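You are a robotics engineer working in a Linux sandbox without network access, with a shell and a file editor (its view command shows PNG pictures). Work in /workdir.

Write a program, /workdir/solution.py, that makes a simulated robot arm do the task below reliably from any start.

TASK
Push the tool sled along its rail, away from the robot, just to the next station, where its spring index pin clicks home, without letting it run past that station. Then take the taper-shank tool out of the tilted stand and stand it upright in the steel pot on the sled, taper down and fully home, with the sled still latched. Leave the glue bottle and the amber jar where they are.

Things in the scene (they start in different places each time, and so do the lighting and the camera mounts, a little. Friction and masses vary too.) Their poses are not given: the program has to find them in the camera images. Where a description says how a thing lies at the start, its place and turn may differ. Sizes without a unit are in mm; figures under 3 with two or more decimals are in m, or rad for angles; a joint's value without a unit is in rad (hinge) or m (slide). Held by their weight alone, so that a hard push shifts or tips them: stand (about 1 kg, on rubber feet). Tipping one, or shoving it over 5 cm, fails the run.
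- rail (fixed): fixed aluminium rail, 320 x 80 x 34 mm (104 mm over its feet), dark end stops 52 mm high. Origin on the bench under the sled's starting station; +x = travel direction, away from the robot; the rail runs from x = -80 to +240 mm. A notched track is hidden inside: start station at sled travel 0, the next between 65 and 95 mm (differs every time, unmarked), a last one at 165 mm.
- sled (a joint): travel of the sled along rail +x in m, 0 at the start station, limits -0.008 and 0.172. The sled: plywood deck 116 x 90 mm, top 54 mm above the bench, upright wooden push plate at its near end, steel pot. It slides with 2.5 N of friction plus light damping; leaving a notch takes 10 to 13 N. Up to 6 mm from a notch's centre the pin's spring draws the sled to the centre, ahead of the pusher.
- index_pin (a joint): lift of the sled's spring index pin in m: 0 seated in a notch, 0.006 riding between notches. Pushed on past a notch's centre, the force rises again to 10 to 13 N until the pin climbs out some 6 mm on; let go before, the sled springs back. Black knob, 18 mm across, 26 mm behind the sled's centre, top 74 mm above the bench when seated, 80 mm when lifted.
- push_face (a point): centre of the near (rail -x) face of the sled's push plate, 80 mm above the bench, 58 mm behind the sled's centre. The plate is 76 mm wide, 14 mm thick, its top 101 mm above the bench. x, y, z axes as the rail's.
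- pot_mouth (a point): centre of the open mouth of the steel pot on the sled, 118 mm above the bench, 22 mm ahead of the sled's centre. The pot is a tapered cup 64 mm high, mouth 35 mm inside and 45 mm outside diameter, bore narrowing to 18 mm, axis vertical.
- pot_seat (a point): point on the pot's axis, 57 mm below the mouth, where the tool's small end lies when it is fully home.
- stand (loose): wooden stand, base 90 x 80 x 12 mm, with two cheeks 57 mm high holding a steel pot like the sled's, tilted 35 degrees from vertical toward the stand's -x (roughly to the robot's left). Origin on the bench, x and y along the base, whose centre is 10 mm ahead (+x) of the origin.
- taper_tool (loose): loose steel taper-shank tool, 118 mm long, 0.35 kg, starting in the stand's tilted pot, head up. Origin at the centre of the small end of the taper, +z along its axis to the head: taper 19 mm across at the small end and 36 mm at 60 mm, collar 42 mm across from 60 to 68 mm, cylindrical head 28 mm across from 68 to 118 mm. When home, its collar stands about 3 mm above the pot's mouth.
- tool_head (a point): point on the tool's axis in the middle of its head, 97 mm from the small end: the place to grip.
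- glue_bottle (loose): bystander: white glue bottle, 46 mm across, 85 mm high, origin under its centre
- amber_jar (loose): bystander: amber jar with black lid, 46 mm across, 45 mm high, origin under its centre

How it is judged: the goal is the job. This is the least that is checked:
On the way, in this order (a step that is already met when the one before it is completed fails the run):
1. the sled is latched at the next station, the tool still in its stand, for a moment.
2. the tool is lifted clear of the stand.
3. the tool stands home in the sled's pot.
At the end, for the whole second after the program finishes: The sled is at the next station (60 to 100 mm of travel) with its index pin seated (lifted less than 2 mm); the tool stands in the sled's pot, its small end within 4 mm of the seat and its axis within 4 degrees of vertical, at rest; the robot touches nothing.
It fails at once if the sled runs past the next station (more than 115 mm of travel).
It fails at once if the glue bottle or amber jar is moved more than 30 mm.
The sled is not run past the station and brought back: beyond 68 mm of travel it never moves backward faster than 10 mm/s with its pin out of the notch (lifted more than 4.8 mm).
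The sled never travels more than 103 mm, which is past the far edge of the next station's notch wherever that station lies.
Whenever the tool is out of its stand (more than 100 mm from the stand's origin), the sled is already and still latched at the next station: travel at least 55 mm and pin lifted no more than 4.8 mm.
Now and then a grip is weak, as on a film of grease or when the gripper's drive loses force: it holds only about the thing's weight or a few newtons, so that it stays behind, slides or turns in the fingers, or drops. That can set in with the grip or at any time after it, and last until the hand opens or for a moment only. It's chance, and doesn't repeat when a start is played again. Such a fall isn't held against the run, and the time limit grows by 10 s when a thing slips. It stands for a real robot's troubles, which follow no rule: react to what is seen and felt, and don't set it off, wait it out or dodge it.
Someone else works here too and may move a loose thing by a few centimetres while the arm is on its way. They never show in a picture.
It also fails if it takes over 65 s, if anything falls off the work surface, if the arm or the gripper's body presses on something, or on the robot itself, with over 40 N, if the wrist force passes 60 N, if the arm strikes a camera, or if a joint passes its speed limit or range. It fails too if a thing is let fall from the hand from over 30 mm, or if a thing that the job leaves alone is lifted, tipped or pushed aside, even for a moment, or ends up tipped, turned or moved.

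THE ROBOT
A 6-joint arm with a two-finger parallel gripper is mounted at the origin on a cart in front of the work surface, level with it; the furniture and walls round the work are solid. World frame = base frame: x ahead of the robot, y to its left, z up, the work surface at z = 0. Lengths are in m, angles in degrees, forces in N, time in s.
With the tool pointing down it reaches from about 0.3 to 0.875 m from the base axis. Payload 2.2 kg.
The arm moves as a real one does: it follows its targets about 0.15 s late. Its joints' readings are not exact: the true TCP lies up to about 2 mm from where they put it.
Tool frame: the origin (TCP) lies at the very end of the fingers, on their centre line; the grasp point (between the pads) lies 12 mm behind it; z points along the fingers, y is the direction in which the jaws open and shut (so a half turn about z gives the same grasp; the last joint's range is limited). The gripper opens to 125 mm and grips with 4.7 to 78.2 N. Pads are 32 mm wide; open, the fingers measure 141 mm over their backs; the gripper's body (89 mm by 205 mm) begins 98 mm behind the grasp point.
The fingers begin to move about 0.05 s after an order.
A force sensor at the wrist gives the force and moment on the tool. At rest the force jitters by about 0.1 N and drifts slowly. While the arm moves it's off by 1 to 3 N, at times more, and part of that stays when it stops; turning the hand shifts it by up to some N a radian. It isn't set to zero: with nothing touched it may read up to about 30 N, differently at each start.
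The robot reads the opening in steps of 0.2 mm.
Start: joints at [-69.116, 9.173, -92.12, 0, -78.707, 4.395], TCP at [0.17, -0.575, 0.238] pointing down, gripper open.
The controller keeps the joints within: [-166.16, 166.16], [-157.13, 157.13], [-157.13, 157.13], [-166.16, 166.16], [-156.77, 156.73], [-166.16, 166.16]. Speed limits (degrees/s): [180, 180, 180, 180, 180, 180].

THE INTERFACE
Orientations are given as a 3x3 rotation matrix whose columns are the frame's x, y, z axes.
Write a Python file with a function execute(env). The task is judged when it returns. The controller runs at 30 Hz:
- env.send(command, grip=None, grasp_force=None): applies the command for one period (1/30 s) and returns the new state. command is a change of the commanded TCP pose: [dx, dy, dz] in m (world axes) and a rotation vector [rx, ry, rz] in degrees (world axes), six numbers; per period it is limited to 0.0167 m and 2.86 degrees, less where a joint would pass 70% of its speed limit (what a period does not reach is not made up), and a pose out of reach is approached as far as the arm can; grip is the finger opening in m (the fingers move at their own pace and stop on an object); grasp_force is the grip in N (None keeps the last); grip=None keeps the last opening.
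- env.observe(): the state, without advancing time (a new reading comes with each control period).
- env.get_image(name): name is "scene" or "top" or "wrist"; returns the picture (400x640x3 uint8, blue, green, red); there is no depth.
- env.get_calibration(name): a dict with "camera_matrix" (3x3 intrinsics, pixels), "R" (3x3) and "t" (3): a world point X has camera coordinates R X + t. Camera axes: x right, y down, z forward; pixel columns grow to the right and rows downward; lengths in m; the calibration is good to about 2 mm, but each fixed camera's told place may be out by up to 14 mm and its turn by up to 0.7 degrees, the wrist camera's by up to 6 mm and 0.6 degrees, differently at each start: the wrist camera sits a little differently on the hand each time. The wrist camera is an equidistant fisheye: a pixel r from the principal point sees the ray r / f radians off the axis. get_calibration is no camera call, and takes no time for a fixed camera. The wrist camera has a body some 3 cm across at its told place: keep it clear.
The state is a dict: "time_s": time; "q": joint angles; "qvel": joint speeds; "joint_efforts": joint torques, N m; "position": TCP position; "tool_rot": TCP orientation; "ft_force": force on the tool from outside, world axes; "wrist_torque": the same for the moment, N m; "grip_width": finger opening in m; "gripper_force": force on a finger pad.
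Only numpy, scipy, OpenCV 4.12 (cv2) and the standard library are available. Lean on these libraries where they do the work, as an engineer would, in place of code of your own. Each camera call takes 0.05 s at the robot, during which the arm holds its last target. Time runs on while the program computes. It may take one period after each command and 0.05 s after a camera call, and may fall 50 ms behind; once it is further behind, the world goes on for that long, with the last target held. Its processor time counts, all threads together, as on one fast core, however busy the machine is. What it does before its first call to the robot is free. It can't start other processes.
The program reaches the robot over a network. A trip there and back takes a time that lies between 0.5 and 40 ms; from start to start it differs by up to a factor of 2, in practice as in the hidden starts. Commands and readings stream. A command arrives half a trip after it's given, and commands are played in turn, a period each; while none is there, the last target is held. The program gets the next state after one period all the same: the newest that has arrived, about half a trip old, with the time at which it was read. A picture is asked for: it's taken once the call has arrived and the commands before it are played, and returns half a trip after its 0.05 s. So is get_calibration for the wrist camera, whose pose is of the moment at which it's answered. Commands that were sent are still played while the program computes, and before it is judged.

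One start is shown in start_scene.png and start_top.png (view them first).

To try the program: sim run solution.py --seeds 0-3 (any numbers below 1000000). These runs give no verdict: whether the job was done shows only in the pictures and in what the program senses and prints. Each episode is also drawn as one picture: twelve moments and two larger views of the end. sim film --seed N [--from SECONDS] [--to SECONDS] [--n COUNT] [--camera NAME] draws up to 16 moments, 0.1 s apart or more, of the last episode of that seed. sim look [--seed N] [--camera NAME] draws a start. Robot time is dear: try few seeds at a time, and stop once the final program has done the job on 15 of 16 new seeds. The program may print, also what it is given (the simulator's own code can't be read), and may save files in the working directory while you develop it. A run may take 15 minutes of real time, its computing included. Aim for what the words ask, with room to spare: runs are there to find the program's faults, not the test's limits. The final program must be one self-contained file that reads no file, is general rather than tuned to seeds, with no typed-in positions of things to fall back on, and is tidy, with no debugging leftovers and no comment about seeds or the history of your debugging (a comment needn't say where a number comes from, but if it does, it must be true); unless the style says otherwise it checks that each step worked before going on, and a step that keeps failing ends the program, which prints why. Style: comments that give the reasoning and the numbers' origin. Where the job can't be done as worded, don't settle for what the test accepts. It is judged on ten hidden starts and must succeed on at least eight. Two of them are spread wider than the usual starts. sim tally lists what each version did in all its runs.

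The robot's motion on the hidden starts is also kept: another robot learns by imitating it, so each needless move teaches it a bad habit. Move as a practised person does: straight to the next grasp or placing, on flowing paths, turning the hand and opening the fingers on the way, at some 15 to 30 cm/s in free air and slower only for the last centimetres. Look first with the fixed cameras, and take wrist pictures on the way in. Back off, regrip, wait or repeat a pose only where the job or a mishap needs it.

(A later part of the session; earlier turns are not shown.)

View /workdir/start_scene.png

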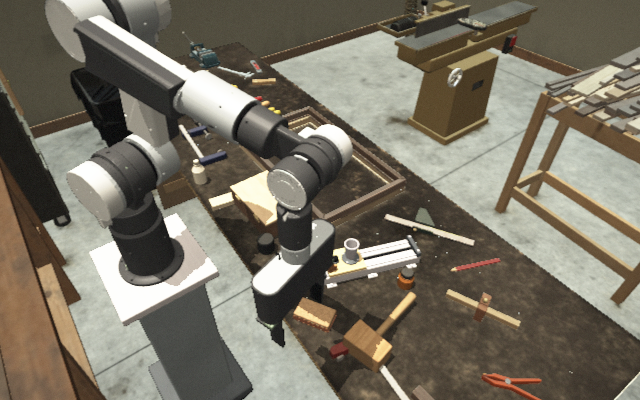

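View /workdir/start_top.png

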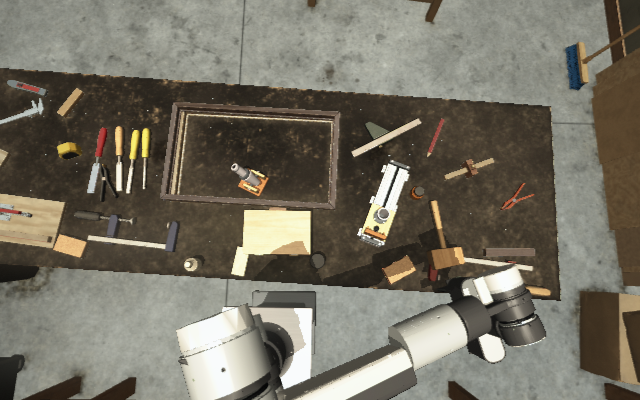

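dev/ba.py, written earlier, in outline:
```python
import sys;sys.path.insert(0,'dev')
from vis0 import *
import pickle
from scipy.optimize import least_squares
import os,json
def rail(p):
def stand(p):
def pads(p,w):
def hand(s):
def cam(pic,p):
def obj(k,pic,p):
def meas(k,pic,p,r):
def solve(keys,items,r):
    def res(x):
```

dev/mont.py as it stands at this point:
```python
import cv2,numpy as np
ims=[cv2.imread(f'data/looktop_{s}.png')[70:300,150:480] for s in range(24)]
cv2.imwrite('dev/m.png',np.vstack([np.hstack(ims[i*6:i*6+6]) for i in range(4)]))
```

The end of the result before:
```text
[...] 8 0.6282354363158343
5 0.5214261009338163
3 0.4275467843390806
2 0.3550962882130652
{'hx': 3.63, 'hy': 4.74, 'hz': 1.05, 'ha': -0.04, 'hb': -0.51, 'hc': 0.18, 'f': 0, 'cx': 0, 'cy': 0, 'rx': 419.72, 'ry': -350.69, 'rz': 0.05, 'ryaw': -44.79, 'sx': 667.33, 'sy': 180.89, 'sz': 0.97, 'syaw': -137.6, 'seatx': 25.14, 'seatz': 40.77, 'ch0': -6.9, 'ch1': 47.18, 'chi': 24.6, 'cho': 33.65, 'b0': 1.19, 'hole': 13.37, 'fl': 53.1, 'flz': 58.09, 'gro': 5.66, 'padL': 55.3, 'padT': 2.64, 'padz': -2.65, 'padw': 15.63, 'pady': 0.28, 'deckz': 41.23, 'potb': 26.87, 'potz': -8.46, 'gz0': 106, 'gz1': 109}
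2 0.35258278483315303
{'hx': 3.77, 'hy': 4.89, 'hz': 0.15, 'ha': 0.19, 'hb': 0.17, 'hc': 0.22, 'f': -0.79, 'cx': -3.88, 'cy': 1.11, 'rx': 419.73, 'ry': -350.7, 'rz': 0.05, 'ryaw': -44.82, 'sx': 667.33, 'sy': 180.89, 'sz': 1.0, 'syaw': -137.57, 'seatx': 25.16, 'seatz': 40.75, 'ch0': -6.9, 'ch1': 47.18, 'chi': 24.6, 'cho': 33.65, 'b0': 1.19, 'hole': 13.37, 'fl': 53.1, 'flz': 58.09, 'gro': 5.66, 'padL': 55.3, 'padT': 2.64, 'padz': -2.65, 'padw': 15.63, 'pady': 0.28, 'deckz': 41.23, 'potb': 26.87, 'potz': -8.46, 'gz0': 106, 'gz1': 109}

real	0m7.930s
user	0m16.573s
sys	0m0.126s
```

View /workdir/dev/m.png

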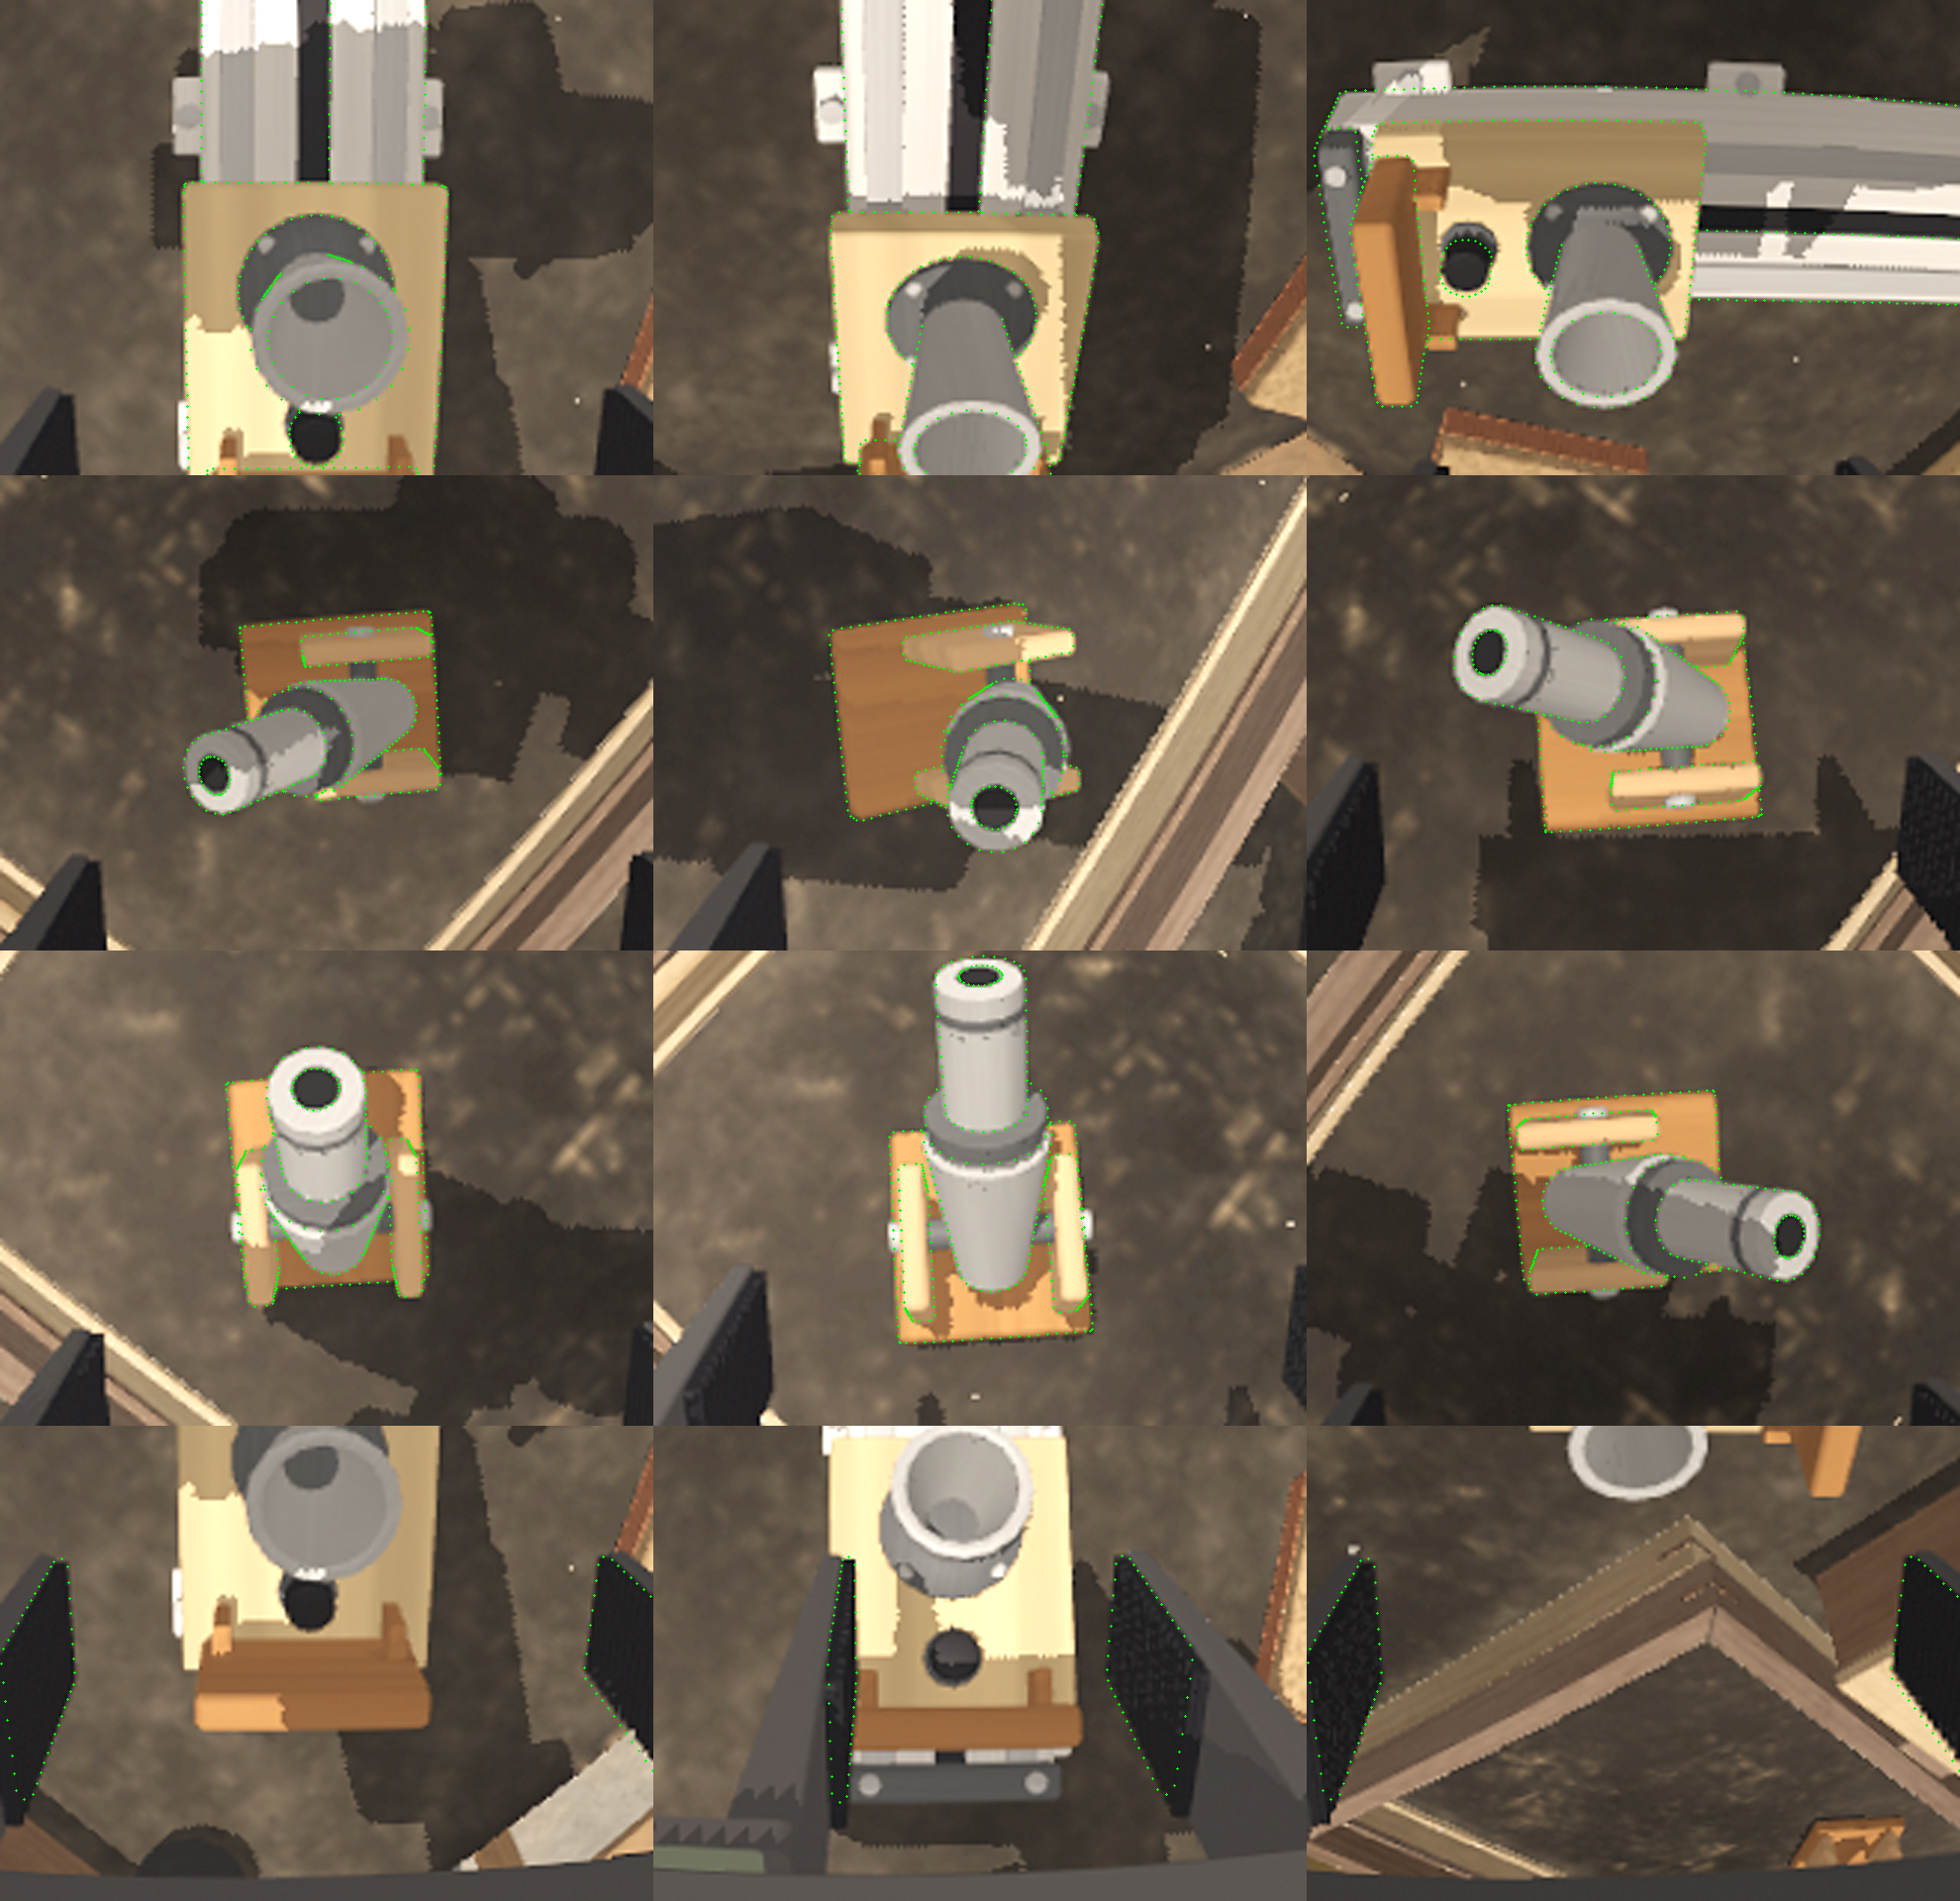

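```bash
cd /workdir; cat > dev/tm.py <<'E'
from ba import *
from scipy.spatial.transform import Slerp
np.set_printoptions(precision=4)
S=[l[0] for l in log]+[p['s'] for p in pics]; ts,ix=np.unique([s['time_s'] for s in S],return_index=True); S=[S[i] for i in ix]
P=np.array([s['position'] for s in S]); sl=Slerp(ts,Rotation.from_matrix([s['tool_rot'] for s in S]))
def H(t):
    T=np.eye(4);T[:3,:3]=sl(t).as_matrix();T[:3,3]=[np.interp(t,ts,P[:,k]) for k in range(3)];return T
c=pics[3]['c'];T=np.eye(4);T[:3,:3]=c['R'];T[:3,3]=c['t'];HE=T@hand(pics[3]['s'])
for i in (9,10,11,12):
    pic=pics[i];out=[]
    for dt in np.arange(-.07,.011,.005):
        C=HE@np.linalg.inv(H(pic['s1']['time_s']+dt)); q=dict(pic);q['c']=dict(pic['c'],R=C[:3,:3],t=C[:3,3])
        cn,ii,e,n,uv=meas('r',q,par,4); Sx,T=obj('r',q,par);C,K=cam(q,par)
        out.append(np.minimum(abs(((proj(K,apply(C@T,Model(Sx).P[ii]))-e)*n).sum(1)),2).mean())
    print(i,pic['s1']['time_s']-pic['s0']['time_s'],np.round(out,2),np.arange(-.07,.011,.005)[np.argmin(out)])
for l in log[:130:4]+log[300:400:8]: print(round(l[0]['time_s'],3),(l[0]['position']-l[1])*1000,np.degrees(Rotation.from_matrix(l[0]['tool_rot']@l[2].T).as_rotvec()))
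for p in pics:
    l=[l for l in log if l[0]['time_s']<=p['s0']['time_s']]
    if l and p['tag']!='mov': print(p['tag'],(p['s']['position']-l[-1][1])*1000)
def tri(obs):
    A=np.zeros((3,3));b=np.zeros(3)
    for i,u,v in obs:
        C,K=cam(pics[i],par);W=np.linalg.inv(C);d=(np.array([u,v])-K[:2,2])/K[0,0];a=np.linalg.norm(d);r=W[:3,:3]@np.r_[d/a*np.sin(a),np.cos(a)];M=np.eye(3)-np.outer(r,r);A+=M;b+=M@W[:3,3]
    return np.linalg.solve(A,b)
k=1920/1725
print('box',tri([(13,755*k-640,897*k-800),(16,882*k-640,1189*k-1200)]),tri([(13,904*k-640,896*k-800),(16,1024*k-640,1194*k-1200)]),tri([(13,899*k-640,988*k-800),(16,1014*k-640,1286*k-1200)]))
print('frame',tri([(13,623*k-640,879*k-800),(16,697*k-640,1175*k-1200)]),tri([(13,958*k-640,887*k-800),(16,1060*k-640,1191*k-1200)]))
for i in (13,16): 
    pass
E
python3 dev/tm.py
```

```text
9 0.05829999999999913 [1.14 0.86 0.66 0.62 0.81 1.11 1.32 1.41 1.39 1.34 1.32 1.32 1.33 1.43 1.48 1.53 1.51] -0.05499999999999999
10 0.05000000000000071 [1.56 1.55 1.48 1.13 0.64 0.6  1.01 1.28 1.37 1.34 1.39 1.41 1.4  1.45 1.49 1.54 1.54] -0.044999999999999984
11 0.05829999999999913 [1.42 1.39 1.12 0.61 0.51 0.94 1.21 1.29 1.3  1.34 1.35 1.33 1.25 1.25 1.36 1.43 1.37] -0.04999999999999999
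12 0.05000000000000071 [1.3  1.27 1.26 1.22 1.08 0.9  0.72 0.64 0.73 0.86 1.02 1.14 1.2  1.21 1.17 1.15 1.09] -0.034999999999999976
0.142 [-0.3297 -0.258  -0.0016] [-0.0001  0.0024 -0.0372]
0.275 [-6.8511 -6.0551  0.3824] [-0.0345  0.0119 -0.7537]
0.408 [-14.1694 -15.3845   3.5224] [-0.3286 -0.0337 -1.6103]
0.542 [-19.8209 -21.9304   4.5184] [-0.4389 -0.0888 -2.299 ]
0.675 [-24.1938 -26.529    4.9798] [-0.4749 -0.1358 -2.8202]
0.808 [-27.4675 -29.5199   5.1217] [-0.4661 -0.1779 -3.2014]
0.942 [-29.2329 -31.1505   5.2929] [-0.4591 -0.2276 -3.4046]
1.075 [-29.5244 -31.3783   5.4249] [-0.4553 -0.2646 -3.4192]
1.208 [-28.2021 -30.0974   5.5304] [-0.4423 -0.3083 -3.2554]
1.342 [-25.2849 -27.3595   5.5792] [-0.4267 -0.3446 -2.902 ]
1.475 [-21.2174 -22.7411   5.2755] [-0.3935 -0.3526 -2.3703]
1.608 [-15.6381 -16.6642   4.9489] [-0.3576 -0.3403 -1.655 ]
1.742 [ -7.6765 -10.2043   5.2525] [-0.394  -0.3659 -0.7813]
1.875 [-1.0316 -5.5948  5.4403] [-0.4406 -0.3564 -0.1046]
2.008 [-0.0216 -5.4259  5.4295] [-0.4714 -0.3251 -0.0351]
2.142 [ 0.2689 -5.6345  5.5073] [-0.4854 -0.343  -0.0442]
2.325 [ 0.5834 -5.6311  6.2977] [-0.4974 -0.3585 -0.0267]
2.458 [ 2.232  -6.5358 20.0304] [-0.642  -0.5483  0.0044]
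2.592 [ 2.7841 -6.6309 31.1813] [-0.6729 -0.6011  0.0248]
2.725 [ 1.1215 -5.4202 30.4203] [-0.4871 -0.3473  0.0223]
2.858 [ 0.4248 -4.8633 20.665 ] [-0.4017 -0.2409  0.0202]
2.992 [-0.2836 -4.3676  7.5266] [-0.3375 -0.1541  0.0165]
3.125 [ 1.3438 -5.5444  6.6744] [-0.516  -0.3891  0.0256]
3.258 [ 1.4185 -5.6081  6.3532] [-0.5293 -0.4111  0.0234]
3.45 [ 1.368  -5.6168  5.87  ] [-0.3369 -0.2134  0.0229]
3.583 [ 5.1503 -9.9679  2.3209] [ 2.5789  2.7197 -0.074 ]
3.717 [  7.9811 -13.3506   0.8126] [ 5.3101  5.536  -0.1721]
3.85 [  7.6517 -13.3213   2.7987] [ 5.7338  6.0556 -0.2431]
3.983 [ 3.5756 -9.4073  4.6436] [ 3.5911  3.9461 -0.2022]
4.117 [-0.691  -3.9382  5.3598] [0.5748 0.7902 0.0046]
4.25 [ 0.7336 -4.5656  6.9332] [-0.3281 -0.2519  0.0087]
4.383 [ 1.4029 -5.466   6.8474] [-0.4739 -0.393  -0.0427]
4.567 [ 0.975  -5.3484  5.7623] [-0.5445 -0.4245 -0.0511]
10.408 [-0.0786 -7.0029  3.7483] [-0.5906  0.0059 -8.3365]
10.675 [ 0.0001 -7.0009  3.1279] [-0.552  -0.2004 -9.002 ]
10.942 [ 0.1592 -6.7928  2.6238] [-0.4423 -0.4    -9.3313]
11.208 [ 0.7859 -6.6463  2.8474] [-0.2838 -0.5988 -9.3295]
11.475 [ 0.726  -6.0025  2.7675] [-0.019  -0.5758 -9.0056]
11.742 [ 0.9587 -5.5564  3.1365] [ 0.177  -0.6253 -8.3485]
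12.008 [ 1.0692 -5.1661  3.585 ] [ 0.3505 -0.6158 -7.3586]
12.275 [ 1.157  -4.815   4.0719] [ 0.4854 -0.5765 -6.0345]
12.542 [ 1.2592 -4.4897  4.4738] [ 0.5697 -0.527  -4.3743]
12.808 [ 1.3118 -4.6315  4.9316] [ 0.5375 -0.4918 -2.3267]
13.075 [ 1.0103 -5.0021  5.5634] [ 0.4268 -0.485  -0.2602]
13.342 [ 0.9681 -5.3089  5.4654] [ 0.3988 -0.4684  0.0295]
13.667 [-6.811  14.9438  3.5939] [-2.5582  2.8598  0.5058]
r [ 0.4982 -5.6916  5.5785]
r [ 1.2039 -5.4495  6.0249]
r [ 1.1094 -5.4387  5.8903]
r [ 1.1646 -5.2159  5.0115]
r [ 0.9263 -5.4786  6.116 ]
r [ 0.9831 -5.283   5.5296]
r [ 1.8272 -3.6831  5.7386]
box [ 1.0672 -5.5433  5.9455]
box [ 1.0596 -5.4811  5.8356]
box [ 1.0809 -5.4443  5.7873]
box [ 1.1079 -5.7094  5.7991]
s [ 0.6978 -5.3243  5.1862]
s [ -4.2989 -10.4872  15.0687]
s [ 3.5179 -9.9495 18.9609]
s [ 2.995  -9.7039 18.1723]
s [ 3.5174 -9.3315 19.0592]
s [ 2.9606 -9.9851 17.469 ]
box [0.4873 0.0849 0.0724] [ 0.4918 -0.1477  0.0802] [ 0.3353 -0.1467  0.0813]
frame [0.5238 0.3842 0.0734] [ 0.5048 -0.2357  0.0697]
```

```bash
cd /workdir; for s in $(seq 24 71); do p=$(sim look --seed $s --camera top | awk '{print $2}'); cp $p data/looktop_$s.png; done; rm pics/look_*
cat > dev/part_vision.py <<'E'
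"""Index the tool sled to its next station, then move the taper tool into the sled's pot.

The top camera finds the rail and the stand roughly. Wrist pictures taken on the way in refine
them, by fitting the outlines of solid models to the picture's edges. The click of the index pin
and the seating of the taper are felt with the wrist force sensor.

Poses are 4x4 matrices, in metres and radians; the solid models are dimensioned in mm.
"""
from collections import deque

import cv2
import numpy as np
from scipy.spatial.transform import Rotation

cv2.setNumThreads(1)  # All threads' processor time is charged, so more of them gain nothing.

MM = 1e-3
DEG = np.pi / 180
X, Y, Z = np.eye(3)


class Failure(Exception):
    """A step kept failing; the program ends."""


# ------------------------------------------------------------------------------------ geometry

def pose(position=(0, 0, 0), turn=(0, 0, 0)):
    T = np.eye(4)
    T[:3, :3] = cv2.Rodrigues(np.array(turn, float))[0]
    T[:3, 3] = position
    return T


def frame(R, position):
    T = pose(position)
    T[:3, :3] = R
    return T


def shifted(T, offset):
    """T moved by an offset in world axes."""
    return pose(offset) @ T


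def apply(T, points):
    return points @ T[:3, :3].T + T[:3, 3]


def unit(v):
    return v / np.linalg.norm(v, axis=-1, keepdims=True)


def difference(A, B):
    """Shift and rotation vector, in world axes, that lead from pose A to pose B."""
    return B[:3, 3] - A[:3, 3], Rotation.from_matrix(B[:3, :3] @ A[:3, :3].T).as_rotvec()


def advanced(T, shift, turn):
    return frame(pose(turn=turn)[:3, :3] @ T[:3, :3], T[:3, 3] + shift)


def distance(A, B):
    return np.linalg.norm(A[:3, 3] - B[:3, 3])


def angle(a, b):
    return np.arccos(np.clip(a @ b, -1, 1))


def grid(radius, step, axes=(X, Y)):
    """Offsets on a square grid that fill a disc."""
    ticks = step * np.arange(-int(radius / step), int(radius / step) + 1)
    a, b = (v.ravel() for v in np.meshgrid(ticks, ticks))
    return (np.c_[a, b] @ np.array(axes))[np.hypot(a, b) <= radius]


# -------------------------------------------------------------------------------- solid models
# A solid is convex: a lower and an upper ring of corners, and the colour class it shows.

ORANGE, STEEL, BLACK = 8, 9, 10  # Layers of View.cues; 0 to 7 are edge directions.


def box(x, y, z, colour=None):
    ring = [(x[0], y[0]), (x[1], y[0]), (x[1], y[1]), (x[0], y[1])]
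    return MM * np.array([[(a, b, h) for a, b in ring] for h in z], float), colour


def cone(z, diameters, colour=None):
    a = np.arange(24) * np.pi / 12
    rings = [np.c_[d / 2 * np.cos(a), d / 2 * np.sin(a), np.full(24, h)]
             for h, d in zip(z, diameters)]
    return MM * np.array(rings), colour


def placed(T, solids):
    return [(apply(T, rings), colour) for rings, colour in solids]


class Model:
    """Points sampled on the edges and faces of some solids, and which of them an eye can see."""

    def __init__(self, solids, spacing=4 * MM):
        edges, planes, spots, self.first_plane = [], [], [], []
        random = np.random.default_rng(0)
        for (low, high), colour in solids:
            low2, high2 = np.roll(low, -1, 0), np.roll(high, -1, 0)
            side = unit(np.cross(low2 - low, high - low))
            up = np.tile(unit(np.cross(low[1] - low[0], low[2] - low[1])), (len(low), 1))
            edges += [np.stack(e, 1) for e in ((low, low2, side, -up), (high, high2, side, up),
                                               (low, high, side, np.roll(side, 1, 0)))]
            normals = np.vstack([side, -up[0], up[0]])
            self.first_plane.append(sum(map(len, planes)))
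            planes.append(np.c_[normals, (normals * np.vstack([low, low[0], high[0]])).sum(1)])
            if colour is not None:
                # Any point inside a convex solid projects into that solid's patch of picture.
                mix = random.dirichlet(np.full(2 * len(low), 1.5 / len(low)), 40)
                spots.append(np.c_[mix @ np.vstack([low, high]),
                                   np.full((40, 2), (colour, len(planes) - 1))])
        self.planes = np.vstack(planes)
        self.spots = np.vstack(spots)
        start, end, face1, face2 = np.vstack(edges).swapaxes(0, 1)
        length = np.linalg.norm(end - start, axis=1)
        counts = np.where(length < 1 * MM, 0, np.ceil(length / spacing)).astype(int)
        i = np.repeat(np.arange(len(counts)), counts)
        share = np.concatenate([(np.arange(c) + 0.5) / max(c, 1) for c in counts])
        self.points = start[i] + (end - start)[i] * share[:, None]
        self.tangents, self.face1, self.face2 = unit(end - start)[i], face1[i], face2[i]

    def blocked(self, points, eye):
        """For each point and solid, whether the solid (shrunk by 0.2 mm) hides the point."""
        height = points @ self.planes[:, :3].T - self.planes[:, 3] + 0.2 * MM
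        rate = unit(eye - points) @ self.planes[:, :3].T + 1e-12
        crossing = -height / rate
        enter = np.maximum.reduceat(np.where(rate < 0, crossing, 0), self.first_plane, 1)
        leave = np.minimum.reduceat(np.where(rate > 0, crossing, 9), self.first_plane, 1)
        return leave > enter.clip(0)

    def outline(self, eye, most=400):
        """Visible points, with their tangents, on the silhouettes of the solids."""
        sight = eye - self.points
        i = np.flatnonzero(((sight * self.face1).sum(1) > 0) != ((sight * self.face2).sum(1) > 0))
        i = i[::1 + len(i) // most]
        i = i[~self.blocked(self.points[i], eye).any(1)]
        return self.points[i], self.tangents[i]

    def patches(self, eye):
        """Visible points in the coloured solids, with their colour classes."""
        spots = self.spots[::2]
        blocked = self.blocked(spots[:, :3], eye)
        blocked[np.arange(len(spots)), spots[:, 4].astype(int)] = False
        spots = spots[~blocked.any(1)]
        return spots[:, :3], spots[:, 3].astype(int)


# Dimensions are the task's. Those it does not give (groove, flange, cheeks, the seat in the stand,
# the hole in the tool's head, pad length) were measured in wrist pictures from several sides.
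POT_SEAT = pose((22 * MM, 0, 61 * MM))                       # in the sled's frame
STAND_SEAT = pose((25 * MM, 0, 41 * MM), -35 * DEG * Y)      # in the stand's frame
POT_DEPTH = 57 * MM
TOOL_HEAD = 97 * MM
PUSH_FACE = -58 * MM
POT = [cone((-7, 57), (27, 45), STEEL)]
HEAD = [cone((60, 68), (42, 42)), cone((68, 118), (28, 28), STEEL),
        cone((118, 118.1), (13.4, 13.4), BLACK)]
TAPER = [cone((0, 60), (19, 36), STEEL)]


def sled_on_rail(travel):
    """The sled and its rail in the sled's frame."""
    rail = [box((-80, 240), (-40, 40), (0, 34), STEEL),
            box((-68, 228), (-5.6, 5.6), (34, 34.1), BLACK),
            box((-80, -68), (-40, 40), (34, 52)), box((228, 240), (-40, 40), (34, 52))]
    sled = [box((-58, 58), (-45, 45), (41, 54)), box((-58, -44), (-38, 38), (54, 101), ORANGE)]
    knob = [cone((56, 74), (18, 18), BLACK)]
    pot = POT + [cone((-7, -3), (53, 53)), cone((57, 57.1), (35, 35))]
    return Model(placed(pose(-travel * X), rail) + sled + placed(pose(-26 * MM * X), knob)
                 + placed(POT_SEAT, pot), spacing=6 * MM)


def pads(width):
    y = width / 2 / MM + 0.3
    return [box((-15.6, 15.6), side, (-55.3, -2.6), BLACK) for side in ((y, y + 2.6), (-y - 2.6, -y))]


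def fingers(width):
    """Corner points of each finger in the hand's frame, a little oversize."""
    return [MM * np.array([(x, sign * (width / 2 / MM + y), z) for x in (-17, 17)
                           for y, z in ((0, 0), (9, 0), (0, -85), (28, -85))]) for sign in (1, -1)]


STAND_BODY = [box((-35, 55), (-40, 40), (1, 12), ORANGE), box((-7, 47), (24.6, 33.6), (12, 57)),
              box((-7, 47), (-33.6, -24.6), (12, 57))]
LOADED_STAND = Model(STAND_BODY + placed(STAND_SEAT, POT + HEAD))
TOOL = Model(TAPER + HEAD, spacing=3 * MM)
SLED_AT_START = sled_on_rail(0)


# -------------------------------------------------------------------------------------- vision

def ramp(value, low, high):
    return np.clip((value - low) / (high - low), 0, 1)


class View:
    """One picture with its camera; `extrinsic` takes world points to camera coordinates."""

    def __init__(self, image, camera_matrix, extrinsic, fisheye):
        self.focal, self.centre = camera_matrix[0, 0], camera_matrix[:2, 2]
        self.extrinsic, self.fisheye = extrinsic, fisheye
        self.eye = np.linalg.inv(extrinsic)[:3, 3]
        blue, green, red = cv2.split(image.astype(np.float32))
        total = blue + green + red + 24
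        # Two channels, brightness and warmth. A shadow's edge hardly shows in the second, which
        # separates wood from steel and from the bench; the square root evens out sun and shade.
        self.light = np.sqrt(total / 765)
        self.warmth = (red - blue) / (total + 60)
        self.tones = cv2.GaussianBlur(cv2.merge([2 * self.light, 4 * self.warmth]), (0, 0), 0.6)
        self.covered = np.zeros(image.shape[:2], np.uint8)
        self.covered[[0, -1]] = self.covered[:, [0, -1]] = 1
        self._cues = None

    def project(self, T, points):
        return np.stack(self._pixels(*np.moveaxis(apply(self.extrinsic @ T, points), -1, 0)), -1)

    def _pixels(self, x, y, z):
        if self.fisheye:
            r = np.sqrt(x * x + y * y) + 1e-9
            scale = float(self.focal) * np.arctan2(r, z) / r
        else:
            scale = float(self.focal) / z
        return x * scale + float(self.centre[0]), y * scale + float(self.centre[1])

    def cover(self, T, corners):
        """Leave out the part of the picture that a convex thing hides."""
        hull = cv2.convexHull(np.round(self.project(T, corners)).astype(np.int32))
        cv2.fillConvexPoly(self.covered, hull, 1)

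    def at(self, layer, pixels):
        u, v = np.round(pixels).astype(int).T
        return layer[v.clip(0, layer.shape[0] - 1), u.clip(0, layer.shape[1] - 1)]

    def outline(self, model, T, most=400):
        """A model's visible outline: points in its own frame, pixels, and normals in the picture."""
        points, tangents = model.outline(apply(np.linalg.inv(T), self.eye), most)
        pixels = self.project(T, points)
        along = unit(self.project(T, points + 0.1 * MM * tangents) - pixels)
        return points, pixels, along[:, ::-1] * (1, -1)

    @property
    def cues(self):
        """Layers from 0 to 1 for the coarse search: edges in 8 directions, then colour classes."""
        if self._cues is None:
            shrink = 2 if self.fisheye else 1  # Things look over twice as large from the wrist.
            tones, light, warmth, covered = (
                a[::shrink, ::shrink] for a in (self.tones, self.light, self.warmth, self.covered))
            tones = np.ascontiguousarray(tones)
            gx, gy = (cv2.split(cv2.Sobel(tones, -1, *d, scale=1 / 8)) for d in ((1, 0), (0, 1)))
            xx, yy, xy = (a[0] * b[0] + a[1] * b[1] for a, b in ((gx, gx), (gy, gy), (gx, gy)))
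            strength = ramp(np.sqrt(xx + yy), 0.03, 0.12)
            direction = cv2.phase(xx - yy, 2 * xy)  # twice the angle of the edge's normal
            cos, sin = cv2.polarToCart(strength, direction)
            layers = [cv2.blur(np.maximum(2 * (float(np.cos(a)) * cos + float(np.sin(a)) * sin)
                                          - strength, 0), (2, 2)) for a in np.arange(8) * np.pi / 4]
            layers = [cv2.dilate(layer, None, anchor=(1, 1)) for layer in layers]
            layers += [ramp(warmth, 0.13, 0.22),
                       ramp(-warmth, -0.10, -0.05) * ramp(light, 0.55, 0.68),
                       ramp(-light, -0.70, -0.55) * ramp(-warmth, -0.10, -0.05)]
            self._cues = np.stack(layers)
            self._cues[:, covered > 0] = 0.3  # what an arbitrary spot in clutter scores
            self._cues[:, [0, -1]] = self._cues[:, :, [0, -1]] = 0.3
        return self._cues

    def search(self, model, poses, offsets):
        """Try each pose at each offset; return (score, pose) for each pose's best, best first."""
        _, rows, columns = self.cues.shape
        shrink = self.covered.shape[0] / rows
        shifts = (offsets @ self.extrinsic[:3, :3].T).astype(np.float32)
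        found = []
        for T in poses:
            points, _, normals = self.outline(model, T, most=130)
            layers = np.round(np.arctan2(normals[:, 1], normals[:, 0]) * 8 / np.pi).astype(int) % 8
            spots, colours = model.patches(apply(np.linalg.inv(T), self.eye))
            # Edges weigh 0.6 in all; the colour classes share the rest equally.
            weights = np.r_[np.full(len(points), 0.6 / len(points)),
                            0.4 / len(set(colours)) / np.bincount(colours)[colours]]
            seen = apply(self.extrinsic @ T, np.vstack([points, spots])).astype(np.float32)
            u, v = self._pixels(*(shifts[:, k, None] + seen[:, k] for k in range(3)))
            u = (u / shrink + 0.5).astype(np.int32).clip(0, columns - 1)
            v = (v / shrink + 0.5).astype(np.int32).clip(0, rows - 1)
            index = (np.r_[layers, colours].astype(np.int32) * rows + v) * columns + u
            scores = np.einsum("ij,j->i", self.cues.take(index), weights.astype(np.float32))
            found.append((scores.max(), shifted(T, offsets[scores.argmax()])))
        return sorted(found, key=lambda hit: -hit[0])

    def edges(self, model, T, reach):
        """Match the outline to the nearest clear edges within `reach` pixels.

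        Returns the matched points, their normals, the edges' pixels, and how many were in view.
        """
        points, pixels, normals = self.outline(model, T)
        keep = self.at(self.covered, pixels) == 0
        points, pixels, normals = points[keep], pixels[keep], normals[keep]
        if not len(points):
            return points, normals, pixels, 0
        steps = np.arange(-reach - 1, reach + 1.1, 0.5)
        across = (pixels[:, None] + normals[:, None] * steps[:, None]).astype(np.float32)
        profile = cv2.remap(self.tones, across, None, cv2.INTER_LINEAR)
        slope = np.linalg.norm(profile[:, 2:] - profile[:, :-2], axis=2)
        before, here, after, steps = slope[:, :-2], slope[:, 1:-1], slope[:, 2:], steps[2:-2]
        merit = (np.minimum(here, 0.15) * ((here >= before) & (here >= after) & (here > 0.035))
                 * np.exp(-0.5 * (steps / (0.6 * reach)) ** 2))
        best = np.arange(len(points)), merit.argmax(1)
        curve = np.minimum(before[best] - 2 * here[best] + after[best], -1e-6)
        offset = steps[best[1]] + 0.25 * (before[best] - after[best]) / curve  # parabola's peak
        ok = merit[best] > 0
        return points[ok], normals[ok], (pixels + normals * offset[:, None])[ok], len(points)


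def fit(views, model, T, spread, reaches=(5, 3, 2)):
    """Refine a model's pose on the edges in some views, by robust Gauss-Newton steps.

    `spread` is how far the pose may be out along and about its own axes (mm, degrees).
    Returns the pose and the share of the outline that then lies within a pixel of an edge.
    """
    spread = np.array(spread) * np.repeat((MM, DEG), 3)

    def moved(x):
        return T @ pose(x[:3] * spread[:3], x[3:] * spread[3:])

    def misses(x, matches):
        return np.concatenate([((view.project(moved(x), points) - edge) * normals).sum(1)
                               for view, (points, normals, edge, _) in zip(views, matches)])

    x = np.zeros(6)
    for reach in reaches:
        matches = [view.edges(model, moved(x), reach) for view in views]
        miss = misses(x, matches)
        slopes = np.stack([misses(x + 1e-3 * e, matches) - miss for e in np.eye(6)], 1) / 1e-3
        for _ in range(4):
            # Cauchy weights. Neighbouring points err together, so each counts for a quarter.
            weighted = slopes.T * 0.25 / (1 + (miss / (0.3 * reach)) ** 2)
            step = -np.linalg.solve(weighted @ slopes + np.eye(6), weighted @ miss + x)
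            x, miss = x + step, miss + slopes @ step
    in_view = sum(match[3] for match in matches)
    return moved(x), np.sum(np.abs(miss) < 1) / max(in_view, 40)


def turns(T, degrees, axis=Z):
    return [T @ pose(turn=a * DEG * axis) for a in degrees]


# A thing on the bench can slide and turn; its height and level are out only by the robot's errors.
ON_BENCH = (20, 20, 1.5, 0.3, 0.3, 10)


def find_from_above(view, model, orange_part, yaws):
    """Find a thing anywhere in the arm's reach. Its orange wood narrows down where to try."""
    spots = grid(0.95, 8 * MM)
    spots = spots[(spots[:, 0] > 0.2) & (np.linalg.norm(spots, axis=1) > 0.28)]
    orange = cv2.dilate(view.cues[ORANGE], np.ones((7, 7)))
    spots = spots[view.at(orange, view.project(pose(orange_part[2] * Z), spots)) > 0.5]
    if not len(spots):
        return None, 0
    middle = np.median(spots, axis=0)
    poses = [T @ pose(-orange_part * (1, 1, 0)) for T in turns(pose(middle), yaws)]
    found = []
    for _, T in view.search(model, poses, spots - middle)[:3]:
        found += view.search(model, turns(T, (-4, 0, 4)), grid(12 * MM, 3 * MM))
    score, T = max(found, key=lambda hit: hit[0])
    return fit([view], model, T, ON_BENCH, reaches=(2, 2))[0], score
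E
cat > dev/t_top.py <<'E'
from part_vision import *
import pickle,time
c=pickle.load(open('data/p0_0.pkl','rb'))['top'][1]
ims=[]
for s in range(72):
    im=cv2.imread(f'data/looktop_{s}.png');t=time.process_time()
    v=View(im,c['camera_matrix'],frame(c['R'],c['t']),False)
    A,a=find_from_above(v,SLED_AT_START,np.array([-.051,0,.1]),range(-88,60,8));t1=time.process_time()
    B,b=find_from_above(v,LOADED_STAND,np.array([.01,0,.012]),range(-180,1,12));t2=time.process_time()
    y=lambda T:round(np.degrees(np.arctan2(T[1,0],T[0,0])))
    print(s,A[:2,3].round(2),y(A),round(a,2),B[:2,3].round(2),y(B),round(b,2),round(t1-t,3),round(t2-t1,3))
    for m,T in((SLED_AT_START,A),(LOADED_STAND,B)):
        for q in v.outline(m,T,150)[1]: im[int(q[1]+.5),int(q[0]+.5)]=(0,255,0)
    ims.append(im[120:285,170:450])
cv2.imwrite('dev/m.png',np.vstack([np.hstack(ims[i*7:i*7+7]) for i in range(10)]))
E
python3 dev/t_top.py
```

View /workdir/dev/m.png

```text
0 [ 0.42 -0.35] -46 0.87 [0.68 0.18] -138 0.86 0.071 0.035
1 [ 0.48 -0.28] -3 0.85 [0.48 0.17] -86 0.81 0.07 0.032
2 [ 0.47 -0.34] -12 0.8 [0.41 0.21] -99 0.8 0.07 0.035
3 [ 0.48 -0.4 ] -25 0.82 [0.64 0.07] -103 0.84 0.064 0.03
4 [ 0.36 -0.3 ] -26 0.85 [0.42 0.22] -99 0.86 0.077 0.038
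5 [ 0.41 -0.31] -23 0.83 [0.44 0.24] -109 0.83 0.088 0.046
6 [ 0.5  -0.38] -34 0.79 [0.67 0.07] -94 0.84 0.067 0.034
7 [ 0.48 -0.27] -15 0.84 [0.48 0.23] -99 0.84 0.081 0.035
8 [ 0.45 -0.29] -33 0.86 [0.66 0.15] -128 0.86 0.093 0.044
9 [ 0.4  -0.34] -16 0.83 [0.44 0.19] -119 0.88 0.093 0.052
10 [ 0.49 -0.31] -16 0.83 [0.45 0.27] -95 0.84 0.112 0.057
11 [ 0.45 -0.3 ] -36 0.83 [0.65 0.2 ] -107 0.81 0.1 0.058
12 [ 0.43 -0.28] -39 0.83 [0.66 0.19] -111 0.83 0.091 0.046
13 [ 0.5 -0.3] -15 0.8 [0.49 0.25] -73 0.82 0.086 0.039
14 [ 0.4  -0.32] -10 0.79 [0.42 0.22] -115 0.89 0.105 0.051
15 [ 0.41 -0.3 ] -25 0.79 [0.45 0.26] -80 0.85 0.088 0.058
16 [ 0.5  -0.37] -13 0.8 [0.46 0.19] -81 0.83 0.108 0.059
17 [ 0.49 -0.34] -13 0.81 [0.48 0.16] -83 0.69 0.113 0.053
18 [ 0.47 -0.36] -40 0.86 [0.64 0.07] -100 0.82 0.095 0.046
19 [ 0.46 -0.28] -19 0.85 [0.44 0.25] -92 0.84 0.09 0.044
20 [ 0.41 -0.29] -15 0.76 [0.46 0.23] -103 0.87 0.08 0.034
21 [ 0.45 -0.29] -20 0.81 [0.48 0.24] -85 0.84 0.076 0.031
22 [ 0.37 -0.29] -14 0.8 [0.41 0.25] -116 0.85 0.1 0.053
23 [ 0.48 -0.28] -20 0.81 [0.49 0.22] -99 0.8 0.093 0.043
24 [ 0.47 -0.37] -29 0.84 [0.65 0.16] -110 0.86 0.078 0.037
25 [ 0.47 -0.38] -34 0.77 [0.65 0.11] -91 0.78 0.078 0.038
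26 [ 0.39 -0.29] -12 0.77 [0.43 0.2 ] -102 0.84 0.062 0.032
27 [ 0.44 -0.27] -11 0.81 [0.39 0.3 ] -101 0.86 0.086 0.039
28 [ 0.49 -0.31] -44 0.82 [0.69 0.18] -101 0.82 0.076 0.035
29 [ 0.48 -0.39] -33 0.85 [0.62 0.08] -101 0.84 0.091 0.042
30 [ 0.4 -0.3] -16 0.81 [0.46 0.23] -90 0.88 0.072 0.032
31 [ 0.39 -0.33] -32 0.77 [0.65 0.13] -114 0.85 0.082 0.043
32 [ 0.45 -0.34] -41 0.83 [0.71 0.1 ] -115 0.85 0.069 0.037
33 [ 0.44 -0.32] -16 0.81 [0.42 0.19] -111 0.84 0.083 0.041
34 [ 0.39 -0.31] -10 0.8 [0.43 0.23] -81 0.79 0.087 0.043
35 [ 0.45 -0.28] -22 0.81 [0.65 0.25] -123 0.83 0.084 0.04
36 [ 0.48 -0.36] -31 0.84 [0.63 0.1 ] -113 0.87 0.087 0.043
37 [ 0.46 -0.31] -9 0.84 [0.44 0.16] -82 0.85 0.078 0.035
38 [ 0.36 -0.33] -18 0.82 [0.44 0.2 ] -118 0.83 0.07 0.035
39 [ 0.49 -0.37] -38 0.83 [0.72 0.12] -104 0.81 0.072 0.044
40 [ 0.39 -0.33] -49 0.85 [0.64 0.14] -137 0.78 0.074 0.037
41 [ 0.46 -0.29] -6 0.81 [0.44 0.22] -75 0.85 0.07 0.035
42 [ 0.42 -0.32] -38 0.8 [0.65 0.14] -101 0.8 0.071 0.028
43 [ 0.49 -0.35] -21 0.84 [0.63 0.17] -87 0.83 0.079 0.039
44 [ 0.45 -0.36] -21 0.83 [0.64 0.16] -111 0.85 0.079 0.044
45 [ 0.48 -0.33] -27 0.83 [0.66 0.17] -96 0.79 0.083 0.044
46 [ 0.46 -0.34] -34 0.82 [0.68 0.2 ] -114 0.86 0.088 0.041
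47 [ 0.43 -0.32] -44 0.85 [0.63 0.11] -101 0.81 0.071 0.036
48 [ 0.47 -0.29] -26 0.81 [0.63 0.16] -128 0.79 0.103 0.057
49 [ 0.44 -0.38] -33 0.82 [0.64 0.05] -108 0.85 0.082 0.033
50 [ 0.47 -0.29] -4 0.83 [0.46 0.18] -95 0.82 0.083 0.039
51 [ 0.38 -0.29] -26 0.83 [0.44 0.24] -87 0.86 0.093 0.049
52 [ 0.48 -0.34] -15 0.82 [0.41 0.22] -86 0.86 0.091 0.042
53 [ 0.36 -0.32] -12 0.85 [0.48 0.2 ] -106 0.85 0.078 0.04
54 [ 0.41 -0.33] -34 0.77 [0.66 0.17] -104 0.83 0.069 0.034
55 [ 0.46 -0.33] -41 0.84 [0.64 0.14] -114 0.82 0.086 0.041
56 [ 0.51 -0.34] -21 0.84 [0.62 0.17] -99 0.86 0.079 0.039
57 [ 0.45 -0.33] -15 0.85 [0.43 0.17] -92 0.85 0.082 0.04
58 [ 0.46 -0.26] -17 0.81 [0.47 0.28] -100 0.85 0.072 0.03
59 [ 0.45 -0.28] -12 0.83 [0.42 0.27] -81 0.84 0.079 0.033
60 [ 0.42 -0.31] -6 0.82 [0.44 0.22] -113 0.85 0.07 0.035
61 [ 0.45 -0.3 ] -33 0.84 [0.66 0.18] -110 0.81 0.064 0.034
62 [ 0.43 -0.28] -38 0.83 [0.62 0.15] -134 0.87 0.091 0.049
63 [ 0.41 -0.32] -43 0.79 [0.69 0.14] -122 0.83 0.084 0.046
64 [ 0.46 -0.34] -42 0.83 [0.64 0.09] -114 0.83 0.084 0.051
65 [ 0.43 -0.27] -18 0.81 [0.47 0.23] -75 0.86 0.069 0.03
66 [ 0.41 -0.34] -16 0.83 [0.45 0.2 ] -94 0.86 0.098 0.055
67 [ 0.45 -0.35] -16 0.8 [0.44 0.23] -113 0.82 0.099 0.054
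68 [ 0.42 -0.3 ] -40 0.81 [0.66 0.08] -110 0.81 0.076 0.035
69 [ 0.35 -0.32] -23 0.79 [0.45 0.2 ] -94 0.85 0.074 0.031
70 [ 0.43 -0.31] -32 0.82 [0.68 0.1 ] -128 0.82 0.075 0.032
71 [ 0.46 -0.31] -11 0.67 [0.49 0.15] -97 0.75 0.075 0.039
```

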